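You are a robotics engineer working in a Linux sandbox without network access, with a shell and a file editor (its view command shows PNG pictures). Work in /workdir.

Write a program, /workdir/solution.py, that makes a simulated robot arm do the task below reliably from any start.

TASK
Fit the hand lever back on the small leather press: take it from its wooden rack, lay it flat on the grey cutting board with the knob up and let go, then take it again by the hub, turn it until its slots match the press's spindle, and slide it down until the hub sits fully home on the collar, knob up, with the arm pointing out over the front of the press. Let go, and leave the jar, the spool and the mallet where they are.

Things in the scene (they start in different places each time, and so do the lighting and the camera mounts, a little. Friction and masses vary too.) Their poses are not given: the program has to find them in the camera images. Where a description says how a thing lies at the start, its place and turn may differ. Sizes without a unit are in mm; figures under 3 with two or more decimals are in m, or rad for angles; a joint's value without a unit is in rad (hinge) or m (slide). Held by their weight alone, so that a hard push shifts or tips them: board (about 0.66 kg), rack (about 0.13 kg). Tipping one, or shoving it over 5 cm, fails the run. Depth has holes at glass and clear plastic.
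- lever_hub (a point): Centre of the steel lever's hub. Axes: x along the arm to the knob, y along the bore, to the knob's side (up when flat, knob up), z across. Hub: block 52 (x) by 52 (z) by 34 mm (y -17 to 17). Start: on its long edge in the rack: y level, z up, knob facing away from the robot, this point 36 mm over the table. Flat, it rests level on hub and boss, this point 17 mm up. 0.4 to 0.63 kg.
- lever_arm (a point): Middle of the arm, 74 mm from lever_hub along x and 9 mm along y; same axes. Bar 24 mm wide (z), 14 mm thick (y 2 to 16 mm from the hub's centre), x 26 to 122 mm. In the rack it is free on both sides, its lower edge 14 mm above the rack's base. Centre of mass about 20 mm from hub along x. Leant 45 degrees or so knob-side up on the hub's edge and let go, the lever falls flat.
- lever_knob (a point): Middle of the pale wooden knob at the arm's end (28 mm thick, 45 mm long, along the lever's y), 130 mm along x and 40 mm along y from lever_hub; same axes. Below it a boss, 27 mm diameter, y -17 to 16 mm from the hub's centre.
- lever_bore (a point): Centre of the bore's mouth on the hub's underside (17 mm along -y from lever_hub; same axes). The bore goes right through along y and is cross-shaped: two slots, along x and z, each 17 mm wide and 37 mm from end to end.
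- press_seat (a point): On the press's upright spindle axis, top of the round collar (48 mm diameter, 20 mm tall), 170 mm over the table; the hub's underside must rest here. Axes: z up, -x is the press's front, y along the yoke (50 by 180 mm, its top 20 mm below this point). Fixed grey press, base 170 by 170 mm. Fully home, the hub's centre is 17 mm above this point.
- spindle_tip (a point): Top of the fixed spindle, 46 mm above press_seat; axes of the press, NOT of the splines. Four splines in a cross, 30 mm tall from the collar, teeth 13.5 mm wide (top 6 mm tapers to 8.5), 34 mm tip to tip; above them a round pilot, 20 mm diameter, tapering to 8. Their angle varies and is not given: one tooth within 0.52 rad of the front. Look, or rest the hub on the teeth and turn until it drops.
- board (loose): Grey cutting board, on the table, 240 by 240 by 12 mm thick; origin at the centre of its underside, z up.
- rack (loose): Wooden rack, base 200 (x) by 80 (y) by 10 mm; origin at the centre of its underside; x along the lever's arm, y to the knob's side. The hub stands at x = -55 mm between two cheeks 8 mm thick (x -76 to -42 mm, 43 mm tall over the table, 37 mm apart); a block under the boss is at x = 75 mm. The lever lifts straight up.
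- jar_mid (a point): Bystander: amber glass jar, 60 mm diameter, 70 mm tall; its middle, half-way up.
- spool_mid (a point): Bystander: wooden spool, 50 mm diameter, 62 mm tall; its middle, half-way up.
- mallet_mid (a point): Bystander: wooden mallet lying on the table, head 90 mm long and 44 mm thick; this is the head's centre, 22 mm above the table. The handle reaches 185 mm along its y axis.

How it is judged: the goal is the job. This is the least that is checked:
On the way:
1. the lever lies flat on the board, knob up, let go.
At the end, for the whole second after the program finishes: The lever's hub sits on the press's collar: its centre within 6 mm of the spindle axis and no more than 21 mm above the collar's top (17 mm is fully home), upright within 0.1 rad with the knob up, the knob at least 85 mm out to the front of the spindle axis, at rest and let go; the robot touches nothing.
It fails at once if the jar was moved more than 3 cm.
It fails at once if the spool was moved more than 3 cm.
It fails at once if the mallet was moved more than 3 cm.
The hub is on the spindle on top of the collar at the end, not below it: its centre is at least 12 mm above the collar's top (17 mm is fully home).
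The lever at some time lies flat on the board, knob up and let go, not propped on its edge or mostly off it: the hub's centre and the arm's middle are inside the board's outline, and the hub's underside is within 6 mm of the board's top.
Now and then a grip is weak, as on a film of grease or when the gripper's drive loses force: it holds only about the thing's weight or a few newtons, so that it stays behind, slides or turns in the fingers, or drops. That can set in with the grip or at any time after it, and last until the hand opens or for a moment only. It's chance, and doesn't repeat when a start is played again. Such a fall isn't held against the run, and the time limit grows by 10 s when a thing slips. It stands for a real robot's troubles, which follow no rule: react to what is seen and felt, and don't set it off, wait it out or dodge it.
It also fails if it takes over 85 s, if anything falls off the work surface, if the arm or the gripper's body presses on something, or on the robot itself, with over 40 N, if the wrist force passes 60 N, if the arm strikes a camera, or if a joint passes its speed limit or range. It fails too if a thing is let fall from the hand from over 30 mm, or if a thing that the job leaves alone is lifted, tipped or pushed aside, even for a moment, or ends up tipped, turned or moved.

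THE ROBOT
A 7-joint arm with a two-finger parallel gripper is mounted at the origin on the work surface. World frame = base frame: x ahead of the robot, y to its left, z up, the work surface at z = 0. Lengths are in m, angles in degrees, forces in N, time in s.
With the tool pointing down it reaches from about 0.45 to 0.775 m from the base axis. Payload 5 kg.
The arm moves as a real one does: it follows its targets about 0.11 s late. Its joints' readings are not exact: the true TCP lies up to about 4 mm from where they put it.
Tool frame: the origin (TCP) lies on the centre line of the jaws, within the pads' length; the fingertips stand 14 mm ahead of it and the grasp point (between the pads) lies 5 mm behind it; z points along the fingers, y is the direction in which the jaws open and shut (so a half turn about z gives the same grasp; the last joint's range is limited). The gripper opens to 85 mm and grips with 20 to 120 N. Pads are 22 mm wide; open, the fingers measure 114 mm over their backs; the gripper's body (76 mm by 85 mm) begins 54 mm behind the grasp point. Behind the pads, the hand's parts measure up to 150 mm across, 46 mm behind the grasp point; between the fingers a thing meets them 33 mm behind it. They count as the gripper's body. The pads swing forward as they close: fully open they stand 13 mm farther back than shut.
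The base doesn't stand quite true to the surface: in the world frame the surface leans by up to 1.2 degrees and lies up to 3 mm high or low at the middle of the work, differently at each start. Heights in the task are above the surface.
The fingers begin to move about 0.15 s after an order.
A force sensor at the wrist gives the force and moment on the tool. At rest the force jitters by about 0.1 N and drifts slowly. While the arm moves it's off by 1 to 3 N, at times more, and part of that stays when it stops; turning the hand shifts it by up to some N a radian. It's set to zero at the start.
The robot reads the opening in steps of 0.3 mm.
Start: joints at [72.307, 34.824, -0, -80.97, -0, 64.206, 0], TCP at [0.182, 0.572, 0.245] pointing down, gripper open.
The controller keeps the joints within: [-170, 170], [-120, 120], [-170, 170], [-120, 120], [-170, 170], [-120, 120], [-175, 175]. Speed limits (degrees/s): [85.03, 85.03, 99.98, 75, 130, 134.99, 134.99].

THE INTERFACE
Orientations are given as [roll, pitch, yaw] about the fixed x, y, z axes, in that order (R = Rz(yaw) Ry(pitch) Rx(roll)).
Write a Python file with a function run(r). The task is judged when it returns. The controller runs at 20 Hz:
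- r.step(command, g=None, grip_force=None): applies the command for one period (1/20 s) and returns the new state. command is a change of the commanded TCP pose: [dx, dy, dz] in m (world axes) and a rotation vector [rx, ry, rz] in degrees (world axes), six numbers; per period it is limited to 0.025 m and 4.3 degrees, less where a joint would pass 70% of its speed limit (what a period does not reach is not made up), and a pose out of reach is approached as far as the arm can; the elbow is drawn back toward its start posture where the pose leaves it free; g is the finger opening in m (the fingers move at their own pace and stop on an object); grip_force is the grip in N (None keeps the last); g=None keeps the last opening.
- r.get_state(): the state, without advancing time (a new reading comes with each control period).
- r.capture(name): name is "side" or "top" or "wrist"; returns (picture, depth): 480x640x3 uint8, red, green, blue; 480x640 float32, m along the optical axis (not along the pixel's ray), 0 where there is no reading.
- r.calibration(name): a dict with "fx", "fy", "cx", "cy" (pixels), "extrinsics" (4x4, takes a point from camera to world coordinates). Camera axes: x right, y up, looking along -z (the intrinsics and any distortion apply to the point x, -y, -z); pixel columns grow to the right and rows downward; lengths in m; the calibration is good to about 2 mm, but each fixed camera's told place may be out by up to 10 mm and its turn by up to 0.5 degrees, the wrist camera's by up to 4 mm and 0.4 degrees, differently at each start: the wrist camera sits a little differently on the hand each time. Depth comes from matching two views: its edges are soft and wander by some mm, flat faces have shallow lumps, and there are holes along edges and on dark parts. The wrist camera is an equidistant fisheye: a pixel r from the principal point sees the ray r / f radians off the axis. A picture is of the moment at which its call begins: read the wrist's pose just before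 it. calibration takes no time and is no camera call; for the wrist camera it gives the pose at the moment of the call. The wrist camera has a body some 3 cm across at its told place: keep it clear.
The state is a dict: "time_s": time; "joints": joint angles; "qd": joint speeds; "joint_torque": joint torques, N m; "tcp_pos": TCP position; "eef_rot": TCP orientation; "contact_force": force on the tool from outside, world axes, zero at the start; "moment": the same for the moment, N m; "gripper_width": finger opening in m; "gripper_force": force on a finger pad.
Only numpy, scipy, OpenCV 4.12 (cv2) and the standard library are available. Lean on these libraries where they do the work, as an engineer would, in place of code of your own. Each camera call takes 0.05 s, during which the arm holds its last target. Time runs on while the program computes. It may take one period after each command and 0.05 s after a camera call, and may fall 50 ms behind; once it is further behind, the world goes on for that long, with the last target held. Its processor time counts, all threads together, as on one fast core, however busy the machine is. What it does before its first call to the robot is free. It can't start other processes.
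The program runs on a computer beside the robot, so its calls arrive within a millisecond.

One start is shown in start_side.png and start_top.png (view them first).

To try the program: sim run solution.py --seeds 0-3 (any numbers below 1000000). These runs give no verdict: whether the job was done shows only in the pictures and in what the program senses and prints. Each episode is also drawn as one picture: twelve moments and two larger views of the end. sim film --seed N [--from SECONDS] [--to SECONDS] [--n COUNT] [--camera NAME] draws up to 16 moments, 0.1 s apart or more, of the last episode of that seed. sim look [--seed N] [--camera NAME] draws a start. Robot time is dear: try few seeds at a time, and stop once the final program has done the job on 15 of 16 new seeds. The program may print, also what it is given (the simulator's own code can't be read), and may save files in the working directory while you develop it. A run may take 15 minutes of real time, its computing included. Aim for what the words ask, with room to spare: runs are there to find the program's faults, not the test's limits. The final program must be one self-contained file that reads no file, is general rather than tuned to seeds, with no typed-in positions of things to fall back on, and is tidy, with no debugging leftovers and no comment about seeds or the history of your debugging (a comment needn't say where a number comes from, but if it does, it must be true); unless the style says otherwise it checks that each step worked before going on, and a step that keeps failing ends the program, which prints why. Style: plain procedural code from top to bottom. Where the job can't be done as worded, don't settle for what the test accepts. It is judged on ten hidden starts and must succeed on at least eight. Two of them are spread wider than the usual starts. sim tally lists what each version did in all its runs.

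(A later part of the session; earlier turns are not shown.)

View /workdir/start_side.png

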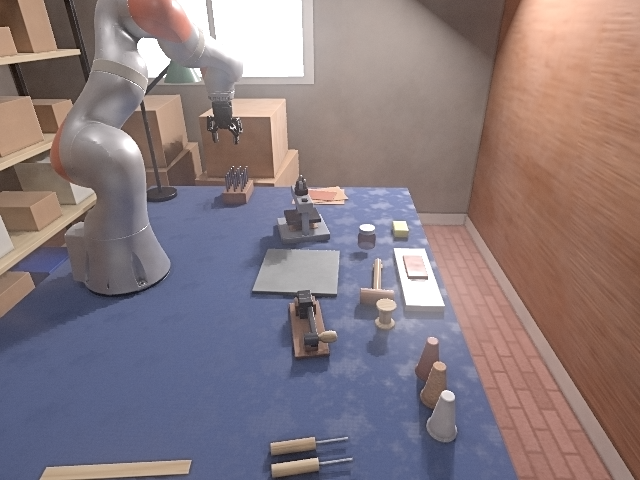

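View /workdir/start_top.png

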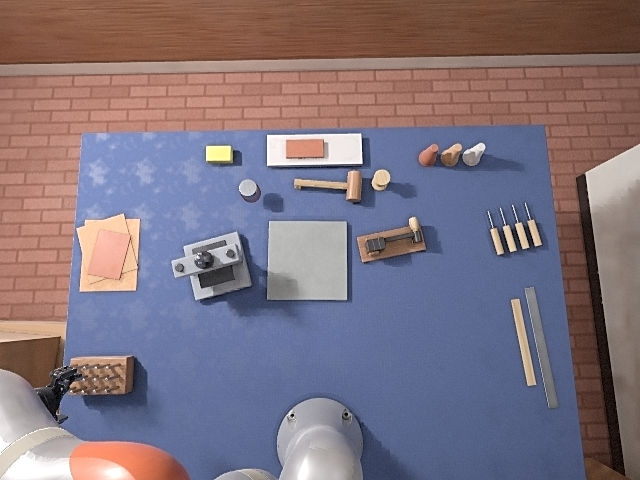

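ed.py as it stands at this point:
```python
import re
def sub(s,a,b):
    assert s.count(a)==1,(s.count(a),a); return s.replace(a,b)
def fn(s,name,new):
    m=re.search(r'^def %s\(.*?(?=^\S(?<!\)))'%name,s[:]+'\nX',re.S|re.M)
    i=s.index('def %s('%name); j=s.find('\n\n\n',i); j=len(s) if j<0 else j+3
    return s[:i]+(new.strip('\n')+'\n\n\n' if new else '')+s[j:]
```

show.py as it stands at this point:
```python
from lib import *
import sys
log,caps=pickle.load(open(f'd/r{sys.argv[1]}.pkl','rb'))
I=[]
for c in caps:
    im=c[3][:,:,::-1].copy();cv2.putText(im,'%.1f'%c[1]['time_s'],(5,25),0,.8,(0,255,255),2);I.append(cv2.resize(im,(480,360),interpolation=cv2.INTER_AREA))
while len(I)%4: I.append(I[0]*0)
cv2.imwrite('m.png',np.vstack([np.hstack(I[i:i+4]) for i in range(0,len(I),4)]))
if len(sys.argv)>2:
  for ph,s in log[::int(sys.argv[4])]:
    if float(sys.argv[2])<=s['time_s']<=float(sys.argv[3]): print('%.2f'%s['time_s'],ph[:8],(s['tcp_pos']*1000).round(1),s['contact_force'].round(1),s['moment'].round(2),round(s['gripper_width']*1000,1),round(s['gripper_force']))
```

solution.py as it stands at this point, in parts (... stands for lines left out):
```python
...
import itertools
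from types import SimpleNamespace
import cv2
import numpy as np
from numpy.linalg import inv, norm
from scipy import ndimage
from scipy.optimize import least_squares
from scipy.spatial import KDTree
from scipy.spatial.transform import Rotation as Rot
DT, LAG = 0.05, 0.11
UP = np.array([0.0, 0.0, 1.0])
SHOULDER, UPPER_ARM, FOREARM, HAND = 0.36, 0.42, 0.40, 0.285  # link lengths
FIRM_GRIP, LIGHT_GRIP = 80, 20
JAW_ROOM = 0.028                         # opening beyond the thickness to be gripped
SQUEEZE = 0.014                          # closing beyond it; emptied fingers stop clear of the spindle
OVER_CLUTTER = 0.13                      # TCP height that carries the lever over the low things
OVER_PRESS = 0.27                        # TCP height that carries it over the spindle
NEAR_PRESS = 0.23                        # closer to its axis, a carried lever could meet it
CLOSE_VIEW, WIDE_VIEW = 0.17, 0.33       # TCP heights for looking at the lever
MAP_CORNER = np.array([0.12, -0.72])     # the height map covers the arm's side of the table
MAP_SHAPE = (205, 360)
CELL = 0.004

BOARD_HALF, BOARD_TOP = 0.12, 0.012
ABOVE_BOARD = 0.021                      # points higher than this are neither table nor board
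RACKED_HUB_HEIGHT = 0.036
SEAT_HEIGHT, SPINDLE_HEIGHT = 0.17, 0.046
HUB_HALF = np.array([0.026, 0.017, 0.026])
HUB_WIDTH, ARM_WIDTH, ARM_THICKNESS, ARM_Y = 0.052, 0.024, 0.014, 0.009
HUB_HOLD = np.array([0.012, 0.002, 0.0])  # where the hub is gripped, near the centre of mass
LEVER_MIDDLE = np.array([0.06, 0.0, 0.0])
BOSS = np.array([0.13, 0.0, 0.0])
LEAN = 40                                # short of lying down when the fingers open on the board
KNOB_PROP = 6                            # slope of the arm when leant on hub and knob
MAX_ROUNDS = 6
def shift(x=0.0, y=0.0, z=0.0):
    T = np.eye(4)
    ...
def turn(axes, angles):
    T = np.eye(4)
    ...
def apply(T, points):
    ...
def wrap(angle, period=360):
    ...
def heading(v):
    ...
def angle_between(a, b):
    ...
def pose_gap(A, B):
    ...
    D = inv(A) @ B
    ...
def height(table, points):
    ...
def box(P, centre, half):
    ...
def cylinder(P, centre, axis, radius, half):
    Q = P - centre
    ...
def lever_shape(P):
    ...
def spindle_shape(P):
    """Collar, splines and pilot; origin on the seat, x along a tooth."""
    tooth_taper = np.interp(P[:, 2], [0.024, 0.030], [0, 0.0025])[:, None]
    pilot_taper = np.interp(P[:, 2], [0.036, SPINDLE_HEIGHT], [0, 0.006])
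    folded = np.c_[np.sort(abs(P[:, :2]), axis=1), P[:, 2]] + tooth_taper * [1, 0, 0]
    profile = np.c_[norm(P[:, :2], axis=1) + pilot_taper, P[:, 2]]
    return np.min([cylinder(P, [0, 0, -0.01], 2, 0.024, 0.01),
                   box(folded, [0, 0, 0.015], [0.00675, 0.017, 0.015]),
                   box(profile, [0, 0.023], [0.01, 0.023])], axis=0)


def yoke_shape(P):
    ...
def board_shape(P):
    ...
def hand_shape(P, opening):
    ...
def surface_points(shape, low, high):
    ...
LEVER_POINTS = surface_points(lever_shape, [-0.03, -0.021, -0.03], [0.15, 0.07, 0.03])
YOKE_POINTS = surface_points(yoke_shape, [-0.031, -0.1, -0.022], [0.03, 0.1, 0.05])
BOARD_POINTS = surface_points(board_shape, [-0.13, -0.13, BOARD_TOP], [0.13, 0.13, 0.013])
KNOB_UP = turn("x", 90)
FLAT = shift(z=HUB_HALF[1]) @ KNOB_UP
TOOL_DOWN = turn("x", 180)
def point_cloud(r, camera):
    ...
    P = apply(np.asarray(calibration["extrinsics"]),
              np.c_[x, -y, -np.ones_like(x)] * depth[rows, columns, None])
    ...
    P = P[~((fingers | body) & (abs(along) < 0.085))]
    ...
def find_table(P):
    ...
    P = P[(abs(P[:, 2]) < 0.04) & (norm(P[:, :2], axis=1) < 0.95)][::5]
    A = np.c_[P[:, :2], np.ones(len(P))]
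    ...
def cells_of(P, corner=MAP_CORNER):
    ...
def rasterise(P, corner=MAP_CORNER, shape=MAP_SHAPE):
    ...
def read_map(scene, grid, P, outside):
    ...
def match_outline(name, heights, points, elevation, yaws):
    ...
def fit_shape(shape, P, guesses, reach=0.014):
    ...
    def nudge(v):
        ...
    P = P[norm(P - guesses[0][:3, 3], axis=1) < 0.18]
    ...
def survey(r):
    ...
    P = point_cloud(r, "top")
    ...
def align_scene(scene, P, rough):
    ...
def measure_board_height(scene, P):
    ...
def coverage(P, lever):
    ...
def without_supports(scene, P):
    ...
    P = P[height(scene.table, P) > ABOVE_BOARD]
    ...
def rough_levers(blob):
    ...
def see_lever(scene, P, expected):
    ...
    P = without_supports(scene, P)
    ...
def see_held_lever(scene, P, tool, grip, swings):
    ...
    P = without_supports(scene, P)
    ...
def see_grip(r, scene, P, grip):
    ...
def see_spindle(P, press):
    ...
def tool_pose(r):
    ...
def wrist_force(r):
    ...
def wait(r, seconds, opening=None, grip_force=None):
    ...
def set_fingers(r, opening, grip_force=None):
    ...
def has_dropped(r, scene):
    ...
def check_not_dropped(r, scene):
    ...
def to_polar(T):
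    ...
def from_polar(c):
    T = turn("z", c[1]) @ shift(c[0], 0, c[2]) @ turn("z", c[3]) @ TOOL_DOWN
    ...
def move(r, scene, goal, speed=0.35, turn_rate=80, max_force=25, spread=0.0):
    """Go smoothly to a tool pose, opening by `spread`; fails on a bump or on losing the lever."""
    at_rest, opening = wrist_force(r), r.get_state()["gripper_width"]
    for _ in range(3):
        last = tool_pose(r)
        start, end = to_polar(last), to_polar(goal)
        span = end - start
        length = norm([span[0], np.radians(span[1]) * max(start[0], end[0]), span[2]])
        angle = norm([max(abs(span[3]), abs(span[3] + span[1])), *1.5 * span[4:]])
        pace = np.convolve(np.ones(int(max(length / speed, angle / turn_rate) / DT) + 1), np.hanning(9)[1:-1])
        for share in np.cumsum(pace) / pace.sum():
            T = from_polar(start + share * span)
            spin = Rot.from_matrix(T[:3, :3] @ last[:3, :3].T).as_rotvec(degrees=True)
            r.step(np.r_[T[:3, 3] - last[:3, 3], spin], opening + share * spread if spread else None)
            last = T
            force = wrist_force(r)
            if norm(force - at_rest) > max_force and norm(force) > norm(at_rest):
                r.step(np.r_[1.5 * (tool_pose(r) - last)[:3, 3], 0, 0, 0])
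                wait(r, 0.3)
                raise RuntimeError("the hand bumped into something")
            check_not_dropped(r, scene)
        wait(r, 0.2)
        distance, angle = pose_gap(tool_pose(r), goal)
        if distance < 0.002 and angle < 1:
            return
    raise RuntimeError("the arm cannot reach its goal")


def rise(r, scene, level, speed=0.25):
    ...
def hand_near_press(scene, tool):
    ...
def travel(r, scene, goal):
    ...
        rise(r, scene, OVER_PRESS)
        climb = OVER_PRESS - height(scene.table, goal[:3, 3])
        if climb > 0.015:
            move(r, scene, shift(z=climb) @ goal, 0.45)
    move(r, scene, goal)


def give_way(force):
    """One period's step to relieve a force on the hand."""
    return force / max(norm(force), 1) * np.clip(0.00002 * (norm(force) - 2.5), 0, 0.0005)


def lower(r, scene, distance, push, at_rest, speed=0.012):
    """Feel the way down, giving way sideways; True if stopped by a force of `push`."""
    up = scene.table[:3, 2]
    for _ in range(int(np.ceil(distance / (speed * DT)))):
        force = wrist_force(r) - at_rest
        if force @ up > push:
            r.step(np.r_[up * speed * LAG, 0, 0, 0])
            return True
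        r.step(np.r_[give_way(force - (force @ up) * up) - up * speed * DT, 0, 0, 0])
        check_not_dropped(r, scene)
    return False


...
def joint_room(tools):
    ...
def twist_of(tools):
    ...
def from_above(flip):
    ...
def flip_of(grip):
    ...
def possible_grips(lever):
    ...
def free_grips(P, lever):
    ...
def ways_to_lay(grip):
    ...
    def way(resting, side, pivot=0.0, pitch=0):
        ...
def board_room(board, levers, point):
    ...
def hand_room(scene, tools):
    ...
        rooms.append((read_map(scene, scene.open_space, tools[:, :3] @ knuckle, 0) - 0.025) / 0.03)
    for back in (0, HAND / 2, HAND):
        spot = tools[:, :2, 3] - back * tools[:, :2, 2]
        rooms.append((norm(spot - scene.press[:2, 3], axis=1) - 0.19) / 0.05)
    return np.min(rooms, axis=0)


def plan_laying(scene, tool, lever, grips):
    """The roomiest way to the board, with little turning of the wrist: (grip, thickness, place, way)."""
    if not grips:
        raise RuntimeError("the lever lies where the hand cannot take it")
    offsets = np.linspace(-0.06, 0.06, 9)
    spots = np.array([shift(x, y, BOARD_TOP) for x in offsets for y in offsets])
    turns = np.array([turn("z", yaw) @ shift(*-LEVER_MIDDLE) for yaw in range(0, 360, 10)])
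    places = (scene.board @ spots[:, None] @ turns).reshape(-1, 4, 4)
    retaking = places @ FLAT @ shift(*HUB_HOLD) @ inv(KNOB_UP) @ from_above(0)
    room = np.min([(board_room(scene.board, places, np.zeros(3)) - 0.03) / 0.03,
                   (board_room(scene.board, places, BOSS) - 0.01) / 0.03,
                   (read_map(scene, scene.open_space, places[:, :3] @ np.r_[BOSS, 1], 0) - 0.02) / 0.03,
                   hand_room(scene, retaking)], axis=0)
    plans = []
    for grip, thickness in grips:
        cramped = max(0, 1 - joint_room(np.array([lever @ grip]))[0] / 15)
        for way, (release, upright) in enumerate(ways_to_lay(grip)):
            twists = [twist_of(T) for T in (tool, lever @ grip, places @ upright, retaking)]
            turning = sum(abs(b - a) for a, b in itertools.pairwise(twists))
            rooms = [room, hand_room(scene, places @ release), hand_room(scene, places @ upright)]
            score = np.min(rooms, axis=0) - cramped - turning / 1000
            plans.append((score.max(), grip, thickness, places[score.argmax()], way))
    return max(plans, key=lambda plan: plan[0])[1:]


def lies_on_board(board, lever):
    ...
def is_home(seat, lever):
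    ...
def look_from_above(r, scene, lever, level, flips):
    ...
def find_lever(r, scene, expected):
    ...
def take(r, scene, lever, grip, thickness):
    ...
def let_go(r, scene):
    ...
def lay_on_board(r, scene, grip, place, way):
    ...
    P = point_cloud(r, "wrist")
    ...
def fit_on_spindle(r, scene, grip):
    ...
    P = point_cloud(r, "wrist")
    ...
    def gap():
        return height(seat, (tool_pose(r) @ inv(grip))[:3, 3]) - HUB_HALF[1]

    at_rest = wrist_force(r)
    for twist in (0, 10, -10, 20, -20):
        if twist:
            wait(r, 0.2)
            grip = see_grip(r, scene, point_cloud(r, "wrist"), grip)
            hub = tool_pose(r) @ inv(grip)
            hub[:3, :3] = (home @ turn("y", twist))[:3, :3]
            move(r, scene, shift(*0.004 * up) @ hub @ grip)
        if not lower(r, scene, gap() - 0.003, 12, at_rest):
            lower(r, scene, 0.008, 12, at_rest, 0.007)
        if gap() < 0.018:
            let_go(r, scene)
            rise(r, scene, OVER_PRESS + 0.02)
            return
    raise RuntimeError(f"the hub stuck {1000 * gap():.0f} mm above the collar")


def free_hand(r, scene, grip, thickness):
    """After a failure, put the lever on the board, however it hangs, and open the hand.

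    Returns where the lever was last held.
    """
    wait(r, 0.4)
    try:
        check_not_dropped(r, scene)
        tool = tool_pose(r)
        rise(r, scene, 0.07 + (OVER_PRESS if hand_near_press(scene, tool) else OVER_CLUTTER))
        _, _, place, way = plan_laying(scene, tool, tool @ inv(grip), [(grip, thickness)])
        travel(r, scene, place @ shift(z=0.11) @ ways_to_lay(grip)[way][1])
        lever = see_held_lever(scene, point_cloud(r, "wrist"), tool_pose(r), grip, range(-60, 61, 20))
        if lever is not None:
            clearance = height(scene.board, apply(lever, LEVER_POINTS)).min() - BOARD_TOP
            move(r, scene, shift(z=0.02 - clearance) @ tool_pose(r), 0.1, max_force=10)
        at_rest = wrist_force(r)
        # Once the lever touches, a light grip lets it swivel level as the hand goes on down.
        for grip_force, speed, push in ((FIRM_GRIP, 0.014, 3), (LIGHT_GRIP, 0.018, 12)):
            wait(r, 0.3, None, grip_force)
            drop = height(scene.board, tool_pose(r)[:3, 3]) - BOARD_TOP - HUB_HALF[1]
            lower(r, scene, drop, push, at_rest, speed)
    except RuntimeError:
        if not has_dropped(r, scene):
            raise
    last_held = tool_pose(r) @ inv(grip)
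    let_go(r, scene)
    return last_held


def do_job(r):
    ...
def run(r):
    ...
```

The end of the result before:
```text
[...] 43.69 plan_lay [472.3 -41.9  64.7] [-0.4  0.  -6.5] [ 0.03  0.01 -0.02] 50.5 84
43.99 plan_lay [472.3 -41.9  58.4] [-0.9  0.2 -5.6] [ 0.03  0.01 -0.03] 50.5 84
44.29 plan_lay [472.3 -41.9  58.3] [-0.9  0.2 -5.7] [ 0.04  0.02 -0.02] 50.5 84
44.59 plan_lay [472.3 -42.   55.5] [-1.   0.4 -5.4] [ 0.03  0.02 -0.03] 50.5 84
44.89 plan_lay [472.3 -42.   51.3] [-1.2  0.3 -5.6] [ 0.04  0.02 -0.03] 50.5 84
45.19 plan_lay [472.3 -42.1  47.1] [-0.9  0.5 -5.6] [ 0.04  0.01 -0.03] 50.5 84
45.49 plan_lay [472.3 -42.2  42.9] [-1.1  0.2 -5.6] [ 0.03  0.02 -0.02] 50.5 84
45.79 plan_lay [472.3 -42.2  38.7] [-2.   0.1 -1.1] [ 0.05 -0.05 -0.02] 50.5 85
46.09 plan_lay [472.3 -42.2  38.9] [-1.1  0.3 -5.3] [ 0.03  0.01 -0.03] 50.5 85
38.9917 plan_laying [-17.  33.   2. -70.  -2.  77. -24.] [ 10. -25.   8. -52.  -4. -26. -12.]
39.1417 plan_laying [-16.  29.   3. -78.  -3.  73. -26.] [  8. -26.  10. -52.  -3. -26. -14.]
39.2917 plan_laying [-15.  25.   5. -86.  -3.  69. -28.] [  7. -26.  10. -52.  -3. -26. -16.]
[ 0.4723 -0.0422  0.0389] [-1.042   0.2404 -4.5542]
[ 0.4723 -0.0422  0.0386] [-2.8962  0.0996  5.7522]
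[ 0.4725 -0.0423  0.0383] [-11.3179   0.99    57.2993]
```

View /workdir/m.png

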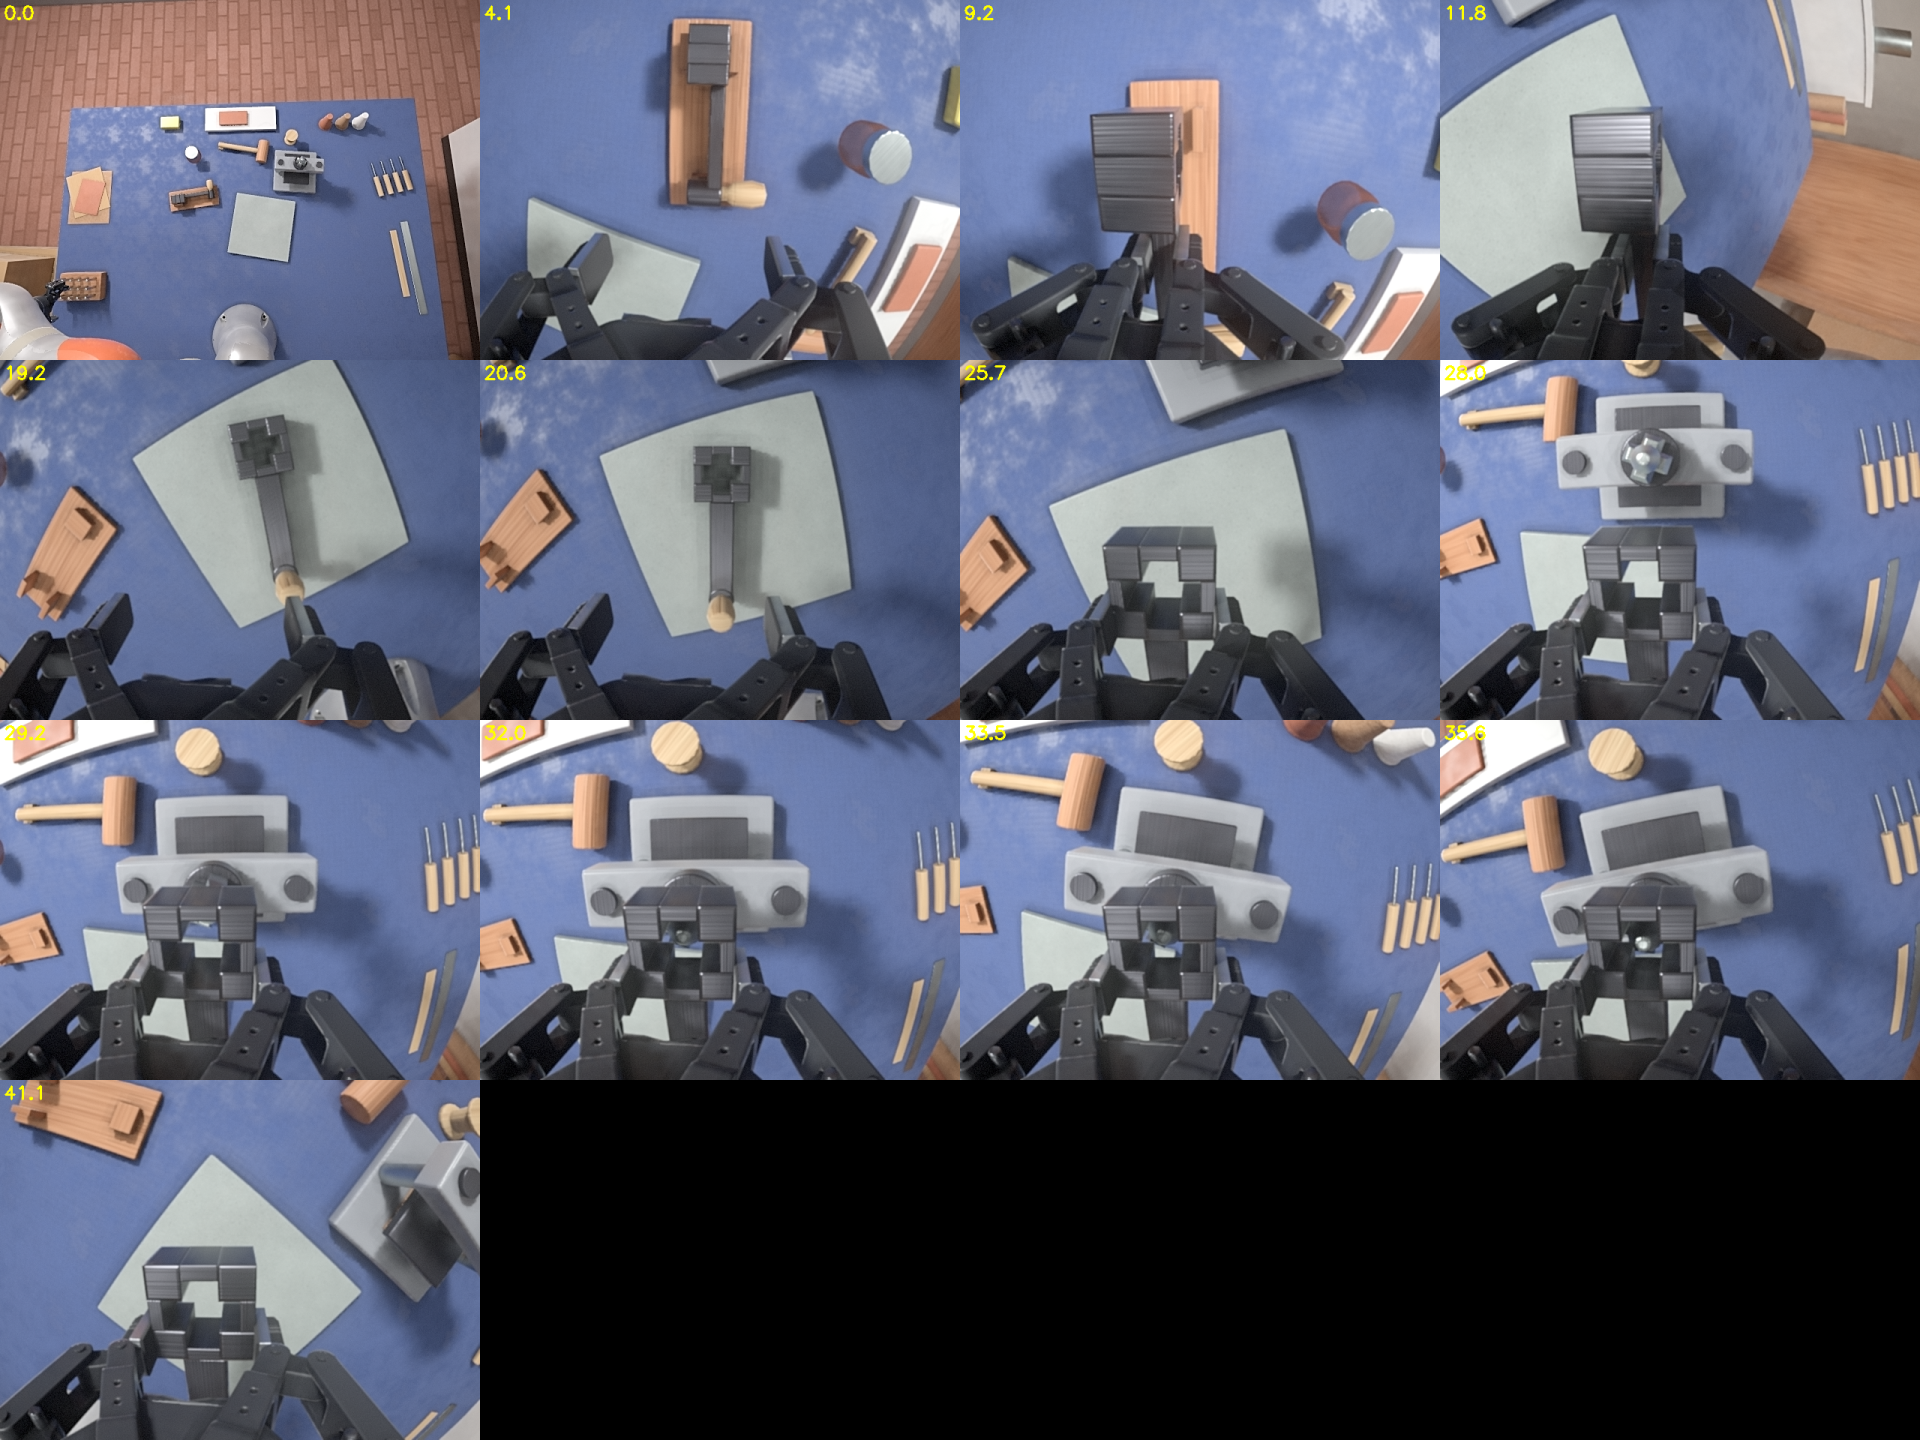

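```bash
cd /workdir; cat > e12.py <<'E'
from ed import *
s=open('solution.py').read()
s=sub(s,'''            hub = tool_pose(r) @ inv(grip)
''','''            move(r, scene, shift(*(SPLINE_HEIGHT + 0.003 - gap()) * up) @ tool_pose(r), 0.03)
            hub = tool_pose(r) @ inv(grip)
''')
s=sub(s,'shift(*0.004 * up) @ hub @ grip','hub @ grip')
s=sub(s,'SEAT_HEIGHT, SPINDLE_HEIGHT = 0.17, 0.046','SEAT_HEIGHT, SPLINE_HEIGHT, SPINDLE_HEIGHT = 0.17, 0.03, 0.046')
s=sub(s,'[0.024, 0.030]','[0.024, SPLINE_HEIGHT]')
s=sub(s,'gap() - 0.003, 12,','gap() - 0.003, 10,');s=sub(s,'0.008, 12,','0.008, 10,')
s=sub(s,'speed=0.012','speed=0.01')
s=sub(s,'norm([span[0], ','norm([2 * span[0], ')
s=fn(s,'give_way','''
def give_way(force):
    """One period's step to relieve a force on the hand, which is stiffest along the fingers."""
    excess = np.clip(norm(force) - 2.5, 0, 15)
    return force / max(norm(force), 1) * excess * [0.00005, 0.00005, 0.00002]
''')
a=s.index('        if lever is not None:\n            clearance');b=s.index('    except RuntimeError:\n        if not has_dropped')
s=s[:a]+'''        # Depth of the lever under the TCP: as it hangs, and once it lies level.
        hanging, lying, swivel_speed = 0.14, HUB_HALF[1], 0.01
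        if lever is not None:
            in_hand = inv(lever) @ tool_pose(r)
            hanging, lying = ((LEVER_POINTS - in_hand[:3, 3]) @ np.c_[in_hand[:3, 2], grip[:3, 2]]).max(axis=0)
            swivel_speed = 0.025
        move(r, scene, shift(z=hanging + 0.015 - over_board(r, scene)) @ tool_pose(r), 0.1, max_force=10)
        at_rest = wrist_force(r)
        lower(r, scene, over_board(r, scene) - lying + 0.003, 3, at_rest)
        # Once the lever touches, a light grip lets it swivel nearly level as the hand goes on down.
        wait(r, 0.3, None, LIGHT_GRIP)
        lower(r, scene, over_board(r, scene) - lying - 0.01, 8, at_rest, swivel_speed)
'''+s[b:]
s=sub(s,'def free_hand(','''def over_board(r, scene):
    return height(scene.board, tool_pose(r)[:3, 3]) - BOARD_TOP


def free_hand(''')
open('solution.py','w').write(s)
E
grep -q over_board solution.py || python3 e12.py
cat solution.py wrap.py > devs.py; cat >> devs.py <<'E'
_ss=see_spindle
def see_spindle(P,press): return _ss(P,press)@shift(0.002,0.003)@turn('z',20)
E
sim run devs.py --seeds 16 | grep -v plan_lay
cat solution.py wrap.py > devs.py; cat >> devs.py <<'E'
_pg=possible_grips; _n=[0]
def possible_grips(l):
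    _n[0]+=1
    return _pg(l)[6:] if _n[0]==1 else _pg(l)
def _FAULT(s,c,g,f):
    return c,g,(20 if _n[0]==1 else f)
E
sim run devs.py --seeds 17 | grep -v plan_lay
```

```text
seed 16: ran (50.32 s, 4.02 s of it while the program computed)
  peaks (forces smoothed over 0.04 s; joint_speed as a share of its limit): {'wrist_N': 12.07, 'joint_speed': 0.5}
  printed:
    4.2 align_scene [527.0, 245.5, 40.6, -1.4, -0.4, -82.2]
    9.2 see_grip [45.1, 11.4, 2.5, -179.2, -0.3, -178.4]
    11.8 see_grip [45.2, 11.6, 2.7, -179.3, 0.1, -178.4]
    18.6 lay_on_board None
    20.0 see_lever 0.6716417910447762 [470.9, -89.8, 36.6, 90.3, 0.4, 153.0]
    21.0 see_lever 0.7941176470588235 [470.2, -89.9, 36.6, 90.6, 0.4, 152.8]
    26.1 see_grip [13.0, 2.2, -1.4, -89.9, 0.4, 179.8]
    28.8 see_grip [13.0, 2.2, -1.6, -90.1, 0.1, 179.8]
    28.9 see_spindle [628.4, -220.6, 178.6, 0.8, -0.1, 174.0]
    30.3 see_grip [13.0, 2.3, -1.6, -90.5, 0.2, 179.8]
    33.4 see_grip [12.9, 2.3, -1.5, -89.9, 0.2, 179.9]
    35.5 see_grip [13.0, 2.2, -1.6, -89.8, 0.2, 180.0]
    38.4 see_grip [13.0, 2.2, -1.6, -89.7, 0.1, -180.0]
    40.9 see_grip [13.0, 2.3, -1.5, -90.0, 0.2, 179.8]
    47.6 fit_on_spindle None
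    49.0 see_lever 0.8714285714285714 [630.4, -218.6, 195.3, 91.2, 0.6, 154.7]
    Done: the lever is home on the press.
    log 35690541
seed 16 drawn, picture: /workdir/pics/film_60_16.png
1 run
seed 17: ran (49.47 s, 3.47 s of it while the program computed)
  peaks (forces smoothed over 0.04 s; joint_speed as a share of its limit): {'wrist_N': 13.12, 'joint_speed': 0.67}
  printed:
    6.6 align_scene [430.7, -299.8, 37.2, -1.0, 0.9, -102.1]
    Recovering: the lever slipped out of the fingers.
    11.4 free_hand [430.8, -300.6, 77.2, -1.0, 0.9, -102.2]
    13.6 see_lever 0.9939759036144579 [429.8, -299.9, 37.1, -1.2, 1.0, -107.1]
    18.8 see_grip [45.0, 11.4, 3.3, -179.1, -0.0, -178.9]
    20.7 see_grip [44.9, 11.2, 3.0, -179.2, -0.1, -179.4]
    27.5 lay_on_board None
    28.6 see_lever 0.8571428571428571 [552.7, 16.1, 35.9, 91.4, 0.5, -27.7]
    33.9 see_grip [12.2, 2.8, -1.4, -90.1, 0.2, 179.7]
    38.1 see_grip [12.1, 2.8, -1.4, -90.4, 0.3, 179.7]
    38.2 see_spindle [552.8, 311.7, 181.8, -0.9, -0.5, 150.6]
    39.7 see_grip [12.0, 2.8, -1.4, -90.3, 0.2, 179.6]
    47.0 fit_on_spindle None
    48.2 see_lever 0.8636363636363636 [552.7, 311.4, 198.9, 89.3, 0.4, 150.2]
    Done: the lever is home on the press.
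    log 37503686
seed 17 drawn, picture: /workdir/pics/film_61_17.png
1 run
```

```bash
cd /workdir; cat solution.py wrap.py > devs.py; cat >> devs.py <<'E'
_pg=possible_grips; _n=[0]
def possible_grips(l):
    _n[0]+=1
    return [(shift(-0.028,-0.003)@g,t) for g,t in _pg(l)] if _n[0]==2 else _pg(l)
def _FAULT(s,c,g,f):
    return c,g,(20 if _n[0]==2 and s.ph=='fit_on_spindle' else f)
E
sim run devs.py --seeds 18 | grep -v plan_lay
```

```text
seed 18: ran (39.03 s, 2.73 s of it while the program computed)
  peaks (forces smoothed over 0.04 s; joint_speed as a share of its limit): {'wrist_N': 8.58, 'joint_speed': 0.49}
  printed:
    3.5 align_scene [469.6, 420.1, 43.8, -0.0, 0.2, -85.7]
    8.6 see_grip [45.3, 9.1, 3.4, -179.1, -0.1, -179.6]
    10.5 see_grip [45.3, 8.9, 3.3, -179.6, -0.1, 179.7]
    17.2 lay_on_board None
    18.3 see_lever 0.8382352941176471 [633.5, 54.6, 38.7, 90.5, 1.3, -134.9]
    24.5 see_grip [-14.9, 0.0, -0.0, -90.0, -0.1, 179.8]
    27.5 see_grip [-14.9, 0.1, 0.0, -89.7, -0.0, 179.6]
    27.6 see_spindle [503.4, -243.6, 176.1, -0.3, 1.0, -169.5]
    29.1 see_grip [-14.9, 0.0, 0.1, -90.2, -0.2, 180.0]
    36.3 fit_on_spindle None
    37.7 see_lever 0.9117647058823529 [502.2, -243.6, 193.1, 90.4, 1.4, -169.8]
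    Done: the lever is home on the press.
    log 34535220
seed 18 drawn, picture: /workdir/pics/film_62_18.png
1 run
```

```bash
cd /workdir; cat solution.py wrap.py > devs.py; cat >> devs.py <<'E'
_take=take; _todo={ARM_THICKNESS:30}
def take(r,scene,lever,grip,t):
    a=_todo.pop(t,0); h=_take(r,scene,lever,grip@turn('y',a),t)
    return grip if a else h
E
sim run devs.py --seeds 19 | grep -v -e plan_lay -e see_grip; sed -i 's/ARM_THICKNESS:30/HUB_WIDTH:-35/' devs.py;  sim run devs.py --seeds 18 | grep -v -e plan_lay -e see_grip
```

```text
seed 19: ran (57.06 s, 5.06 s of it while the program computed)
  peaks (forces smoothed over 0.04 s; joint_speed as a share of its limit): {'wrist_N': 12.6, 'joint_speed': 0.69}
  printed:
    3.8 align_scene [501.6, 344.6, 42.1, -1.1, 1.0, -95.7]
    Recovering: the lever is not where it should be in the hand.
    20.3 free_hand [516.2, 41.3, 72.3, -0.5, 0.9, -166.0]
    22.6 see_lever 0.963855421686747 [511.8, 42.9, 40.8, -1.8, 1.2, -174.8]
    36.1 lay_on_board None
    37.1 see_lever 0.8529411764705882 [521.8, 12.1, 31.7, 89.4, 1.6, -166.0]
    45.8 see_spindle [602.1, -382.7, 170.1, -1.0, 0.4, 159.2]
    54.4 fit_on_spindle None
    55.8 see_lever 0.8636363636363636 [601.4, -383.4, 187.1, 89.4, 1.2, 158.5]
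    Done: the lever is home on the press.
    log 36598018
seed 19 drawn, picture: /workdir/pics/film_63_19.png
1 run
seed 18: ran (67.88 s, 5.83 s of it while the program computed)
  peaks (forces smoothed over 0.04 s; joint_speed as a share of its limit): {'wrist_N': 16.23, 'joint_speed': 0.7}
  printed:
    3.6 align_scene [469.6, 420.4, 43.9, -0.4, 0.2, -85.6]
    Recovering: the lever slipped out of the fingers.
    8.5 free_hand [469.1, 420.2, 78.3, -0.4, 0.2, -85.6]
    10.9 see_lever 0.99375 [467.7, 419.6, 43.9, -0.8, 0.2, -90.4]
    24.6 lay_on_board None
    25.7 see_lever 0.8805970149253731 [633.4, 55.0, 38.7, 90.9, 1.3, -134.8]
    Recovering: the lever moved in the fingers (4 mm, 34 degrees).
    45.4 free_hand [625.2, 82.3, 104.0, 90.2, 1.1, -146.0]
    47.9 see_lever 0.8857142857142857 [623.3, 100.9, 38.5, 90.7, 1.3, -143.4]
    56.5 see_spindle [503.4, -243.1, 176.0, -0.3, 1.0, -169.5]
    65.2 fit_on_spindle None
    66.5 see_lever 0.8823529411764706 [502.7, -243.9, 193.2, 90.4, 1.4, -169.7]
    Done: the lever is home on the press.
    log 34535220
seed 18 drawn, picture: /workdir/pics/film_64_18.png
1 run
```

```bash
cd /workdir; python3 show.py 34535220 43.8 45.3 1
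```

```text
43.83 plan_lay [614.8  75.3 113.7] [ 0.5  0.1 -5.8] [-0.02  0.02 -0.02] 50.8 84
43.88 plan_lay [614.8  75.4 113.2] [ 0.6  0.3 -5.7] [-0.02  0.01 -0.02] 50.8 84
43.93 plan_lay [614.8  75.4 112.7] [ 0.4  0.4 -6. ] [-0.02  0.01 -0.02] 50.8 84
43.98 plan_lay [614.8  75.4 112.2] [ 0.6  0.3 -5.9] [-0.02  0.02 -0.02] 50.8 84
44.03 plan_lay [614.8  75.4 111.7] [ 0.8  0.5 -5.6] [-0.02  0.02 -0.01] 50.8 84
44.08 plan_lay [614.8  75.4 111.2] [ 0.7  0.4 -5.7] [-0.03  0.01 -0.01] 50.8 84
44.13 plan_lay [614.9  75.4 110.7] [ 0.7  0.6 -5.7] [-0.02  0.01 -0.02] 50.8 84
44.18 plan_lay [614.9  75.4 110.2] [ 0.4  0.6 -5.7] [-0.03  0.02 -0.01] 50.8 84
44.23 plan_lay [614.9  75.4 109.7] [ 0.6  0.5 -5.9] [-0.02  0.02 -0.01] 50.8 84
44.28 plan_lay [614.9  75.4 109.2] [ 0.6  0.6 -5.8] [-0.03  0.02 -0.02] 50.8 84
44.33 plan_lay [614.9  75.4 108.7] [ 0.7  0.4 -5.7] [-0.03  0.02 -0.02] 50.8 84
44.38 plan_lay [614.9  75.4 108.2] [ 0.8  0.5 -4.4] [-0.05  0.08 -0.02] 50.8 84
44.43 plan_lay [614.9  75.4 107.7] [ 1.   0.5 -2.1] [-0.08  0.15 -0.03] 50.8 84
44.48 plan_lay [615.   75.5 107.4] [ 1.5  1.  -0.6] [-0.13  0.2  -0.03] 50.8 84
44.53 plan_lay [614.9  75.5 107.4] [ 0.4  0.  -1.7] [-0.25  0.37 -0.02] 50.8 84
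44.58 plan_lay [614.9  75.4 107.7] [ 0.1 -0.1 -3.1] [-0.24  0.37 -0.01] 50.8 84
44.63 plan_lay [614.9  75.4 107.8] [ 0.1  0.1 -3.4] [-0.21  0.32 -0.02] 50.8 84
44.68 plan_lay [614.9  75.4 107.8] [ 0.1  0.1 -3.5] [-0.21  0.3  -0.02] 50.8 84
44.73 plan_lay [614.9  75.4 107.8] [ 0.2  0.1 -3.5] [-0.21  0.3  -0.02] 50.8 84
44.78 plan_lay [614.9  75.4 107.9] [ 0.1  0.2 -3.6] [-0.21  0.3  -0.02] 50.8 84
44.83 plan_lay [614.9  75.4 107.9] [ 0.2  0.2 -2.9] [-0.2   0.31 -0.03] 50.8 84
44.88 plan_lay [615.   75.5 107.4] [1.2 1.  0.2] [-0.08  0.21 -0.04] 50.8 84
44.93 plan_lay [615.1  75.5 106.6] [1.7 1.6 4.9] [-0.2   0.38 -0.04] 50.8 85
44.98 plan_lay [615.3  75.5 105.8] [3.  2.1 8.6] [-0.36  0.54 -0.02] 50.8 85
45.03 plan_lay [615.1  75.5 106. ] [-0.5 -1.   4.1] [-0.91  1.11  0.02] 50.8 85
45.08 plan_lay [614.9  75.4 106.6] [-0.8 -0.3  1.7] [-0.6   0.91 -0.02] 50.8 85
45.13 plan_lay [615.   75.3 106.9] [-0.3 -0.3  0.5] [-0.53  0.76 -0.02] 50.8 85
45.18 plan_lay [615.   75.4 107. ] [0.7 0.4 0.2] [-0.01  0.02 -0.02] 56.5 0
45.23 plan_lay [615.1  75.4 107. ] [0.6 0.4 0. ] [-0.02  0.02 -0.03] 63.7 0
45.28 plan_lay [615.1  75.4 107. ] [ 0.5  0.4 -0. ] [-0.02  0.02 -0.02] 70.9 0
```

```bash
cd /workdir; cat > e13.py <<'E'
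from ed import *
s=open('solution.py').read()
s=fn(s,'over_board','''
def put_back(r, scene, grip, thickness):
    """Set a badly held lever down on the board, tilting the hand so as to bring it level."""
    rise(r, scene, 0.07 + (OVER_PRESS if hand_near_press(scene, tool_pose(r)) else OVER_CLUTTER))
    tool = tool_pose(r)
    lever = see_held_lever(scene, point_cloud(r, "wrist"), tool, grip, range(-60, 61, 20))
    swing = 0
    if lever is not None:
        change = inv(lever @ grip) @ tool
        swing = np.clip(np.degrees(np.arctan2(change[0, 2], change[2, 2])), -48, 48)
    upright = shift(grip[0, 3], 0, 0.03) @ from_above(flip_of(grip))
    levelled = upright @ turn("y", swing)
    place = plan_laying(scene, tool, tool @ inv(grip), [(grip, thickness)], lambda _: [(levelled, upright)])[2]
    travel(r, scene, place @ shift(z=0.135) @ levelled)

    lever = see_held_lever(scene, point_cloud(r, "wrist"), tool_pose(r), grip @ turn("y", swing), (0, -25, 25))
    if lever is not None:
        clearance = height(place, apply(lever, LEVER_POINTS)).min()
        move(r, scene, shift(z=0.018 - clearance) @ tool_pose(r), 0.1, max_force=10)
    lower(r, scene, height(place, tool_pose(r)[:3, 3]) - HUB_HALF[1], 5, wrist_force(r))
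''')
s=fn(s,'free_hand','''
def free_hand(r, scene, grip, thickness):
    """After a failure, open the hand without dropping the lever; returns where it was last held."""
    wait(r, 0.4)
    try:
        check_not_dropped(r, scene)
        put_back(r, scene, grip, thickness)
    except RuntimeError:
        if not has_dropped(r, scene):
            raise
    last_held = tool_pose(r) @ inv(grip)
    let_go(r, scene)
    return last_held
''')
s=sub(s,'def plan_laying(scene, tool, lever, grips):','def plan_laying(scene, tool, lever, grips, ways=ways_to_lay):')
s=sub(s,'enumerate(ways_to_lay(grip))','enumerate(ways(grip))')
open('solution.py','w').write(s)
E
grep -q put_back solution.py || python3 e13.py
cat solution.py wrap.py > devs.py; cat >> devs.py <<'E'
_take=take; _todo={ARM_THICKNESS:30,HUB_WIDTH:-35}
def take(r,scene,lever,grip,t):
    a=_todo.get(t,0); h=_take(r,scene,lever,grip@turn('y',a),t); _todo.pop(t,0)
    return grip if a else h
E
sim run devs.py --seeds 19 | grep -v -e see_grip | tee o.txt; for t in $(grep free_hand o.txt | cut -d' ' -f1); do python3 show.py 36598018 $(python3 -c "print($t-.7,$t)") 3; done
```

```text
seed 19: ran (83.64 s, 8.19 s of it while the program computed)
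  peaks (forces smoothed over 0.04 s; joint_speed as a share of its limit): {'wrist_N': 16.34, 'joint_speed': 0.7}
  printed:
    1.6 plan_laying [45.0, 9.0, 3.0, 180.0, 0.0, 180.0] 0.014 [525.2, 48.2, 6.6, -0.5, 0.9, -166.0] 0
    3.8 align_scene [501.5, 344.5, 42.1, -0.5, 1.0, -95.9]
    3.8 plan_laying [45.0, 9.0, 3.0, 180.0, 0.0, 180.0] 0.014 [519.8, 34.5, 14.4, -0.5, 0.9, -166.0] 0
    Recovering: the lever is not where it should be in the hand.
    14.9 plan_laying [45.0, 9.0, 3.0, 180.0, 0.0, 180.0] 0.014 [519.8, 43.1, 14.5, 0.5, 0.9, -106.0] 0
    22.6 free_hand [507.8, 38.7, 67.8, 0.6, 32.6, -105.6]
    25.3 see_lever 0.9814814814814815 [507.5, 43.5, 40.7, -0.6, 1.0, -106.5]
    25.4 plan_laying [45.0, 9.0, 3.0, 180.0, 0.0, 180.0] 0.014 [519.8, 34.5, 14.8, -0.5, 0.9, -166.0] 0
    39.0 lay_on_board None
    40.0 see_lever 0.8529411764705882 [521.8, 22.1, 31.7, 89.8, 1.5, -156.6]
    Recovering: the lever moved in the fingers (4 mm, 38 degrees).
    52.6 plan_laying [12.0, 2.0, 0.0, -90.0, 0.0, -180.0] 0.052 [519.8, 34.5, 14.7, -0.5, 0.9, -166.0] 0
    59.8 free_hand [514.3, 31.8, 27.7, 89.3, -37.1, -165.6]
    63.4 see_lever 0.8656716417910447 [518.0, 35.8, 31.9, 89.8, 1.6, -166.3]
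    72.2 see_spindle [602.1, -382.7, 170.1, -1.0, 0.4, 159.1]
    80.9 fit_on_spindle None
    82.2 see_lever 0.9 [601.6, -383.7, 187.2, 90.1, 1.2, 159.0]
    Done: the lever is home on the press.
    log 36598018
seed 19 drawn, picture: /workdir/pics/film_65_19.png
1 run
```

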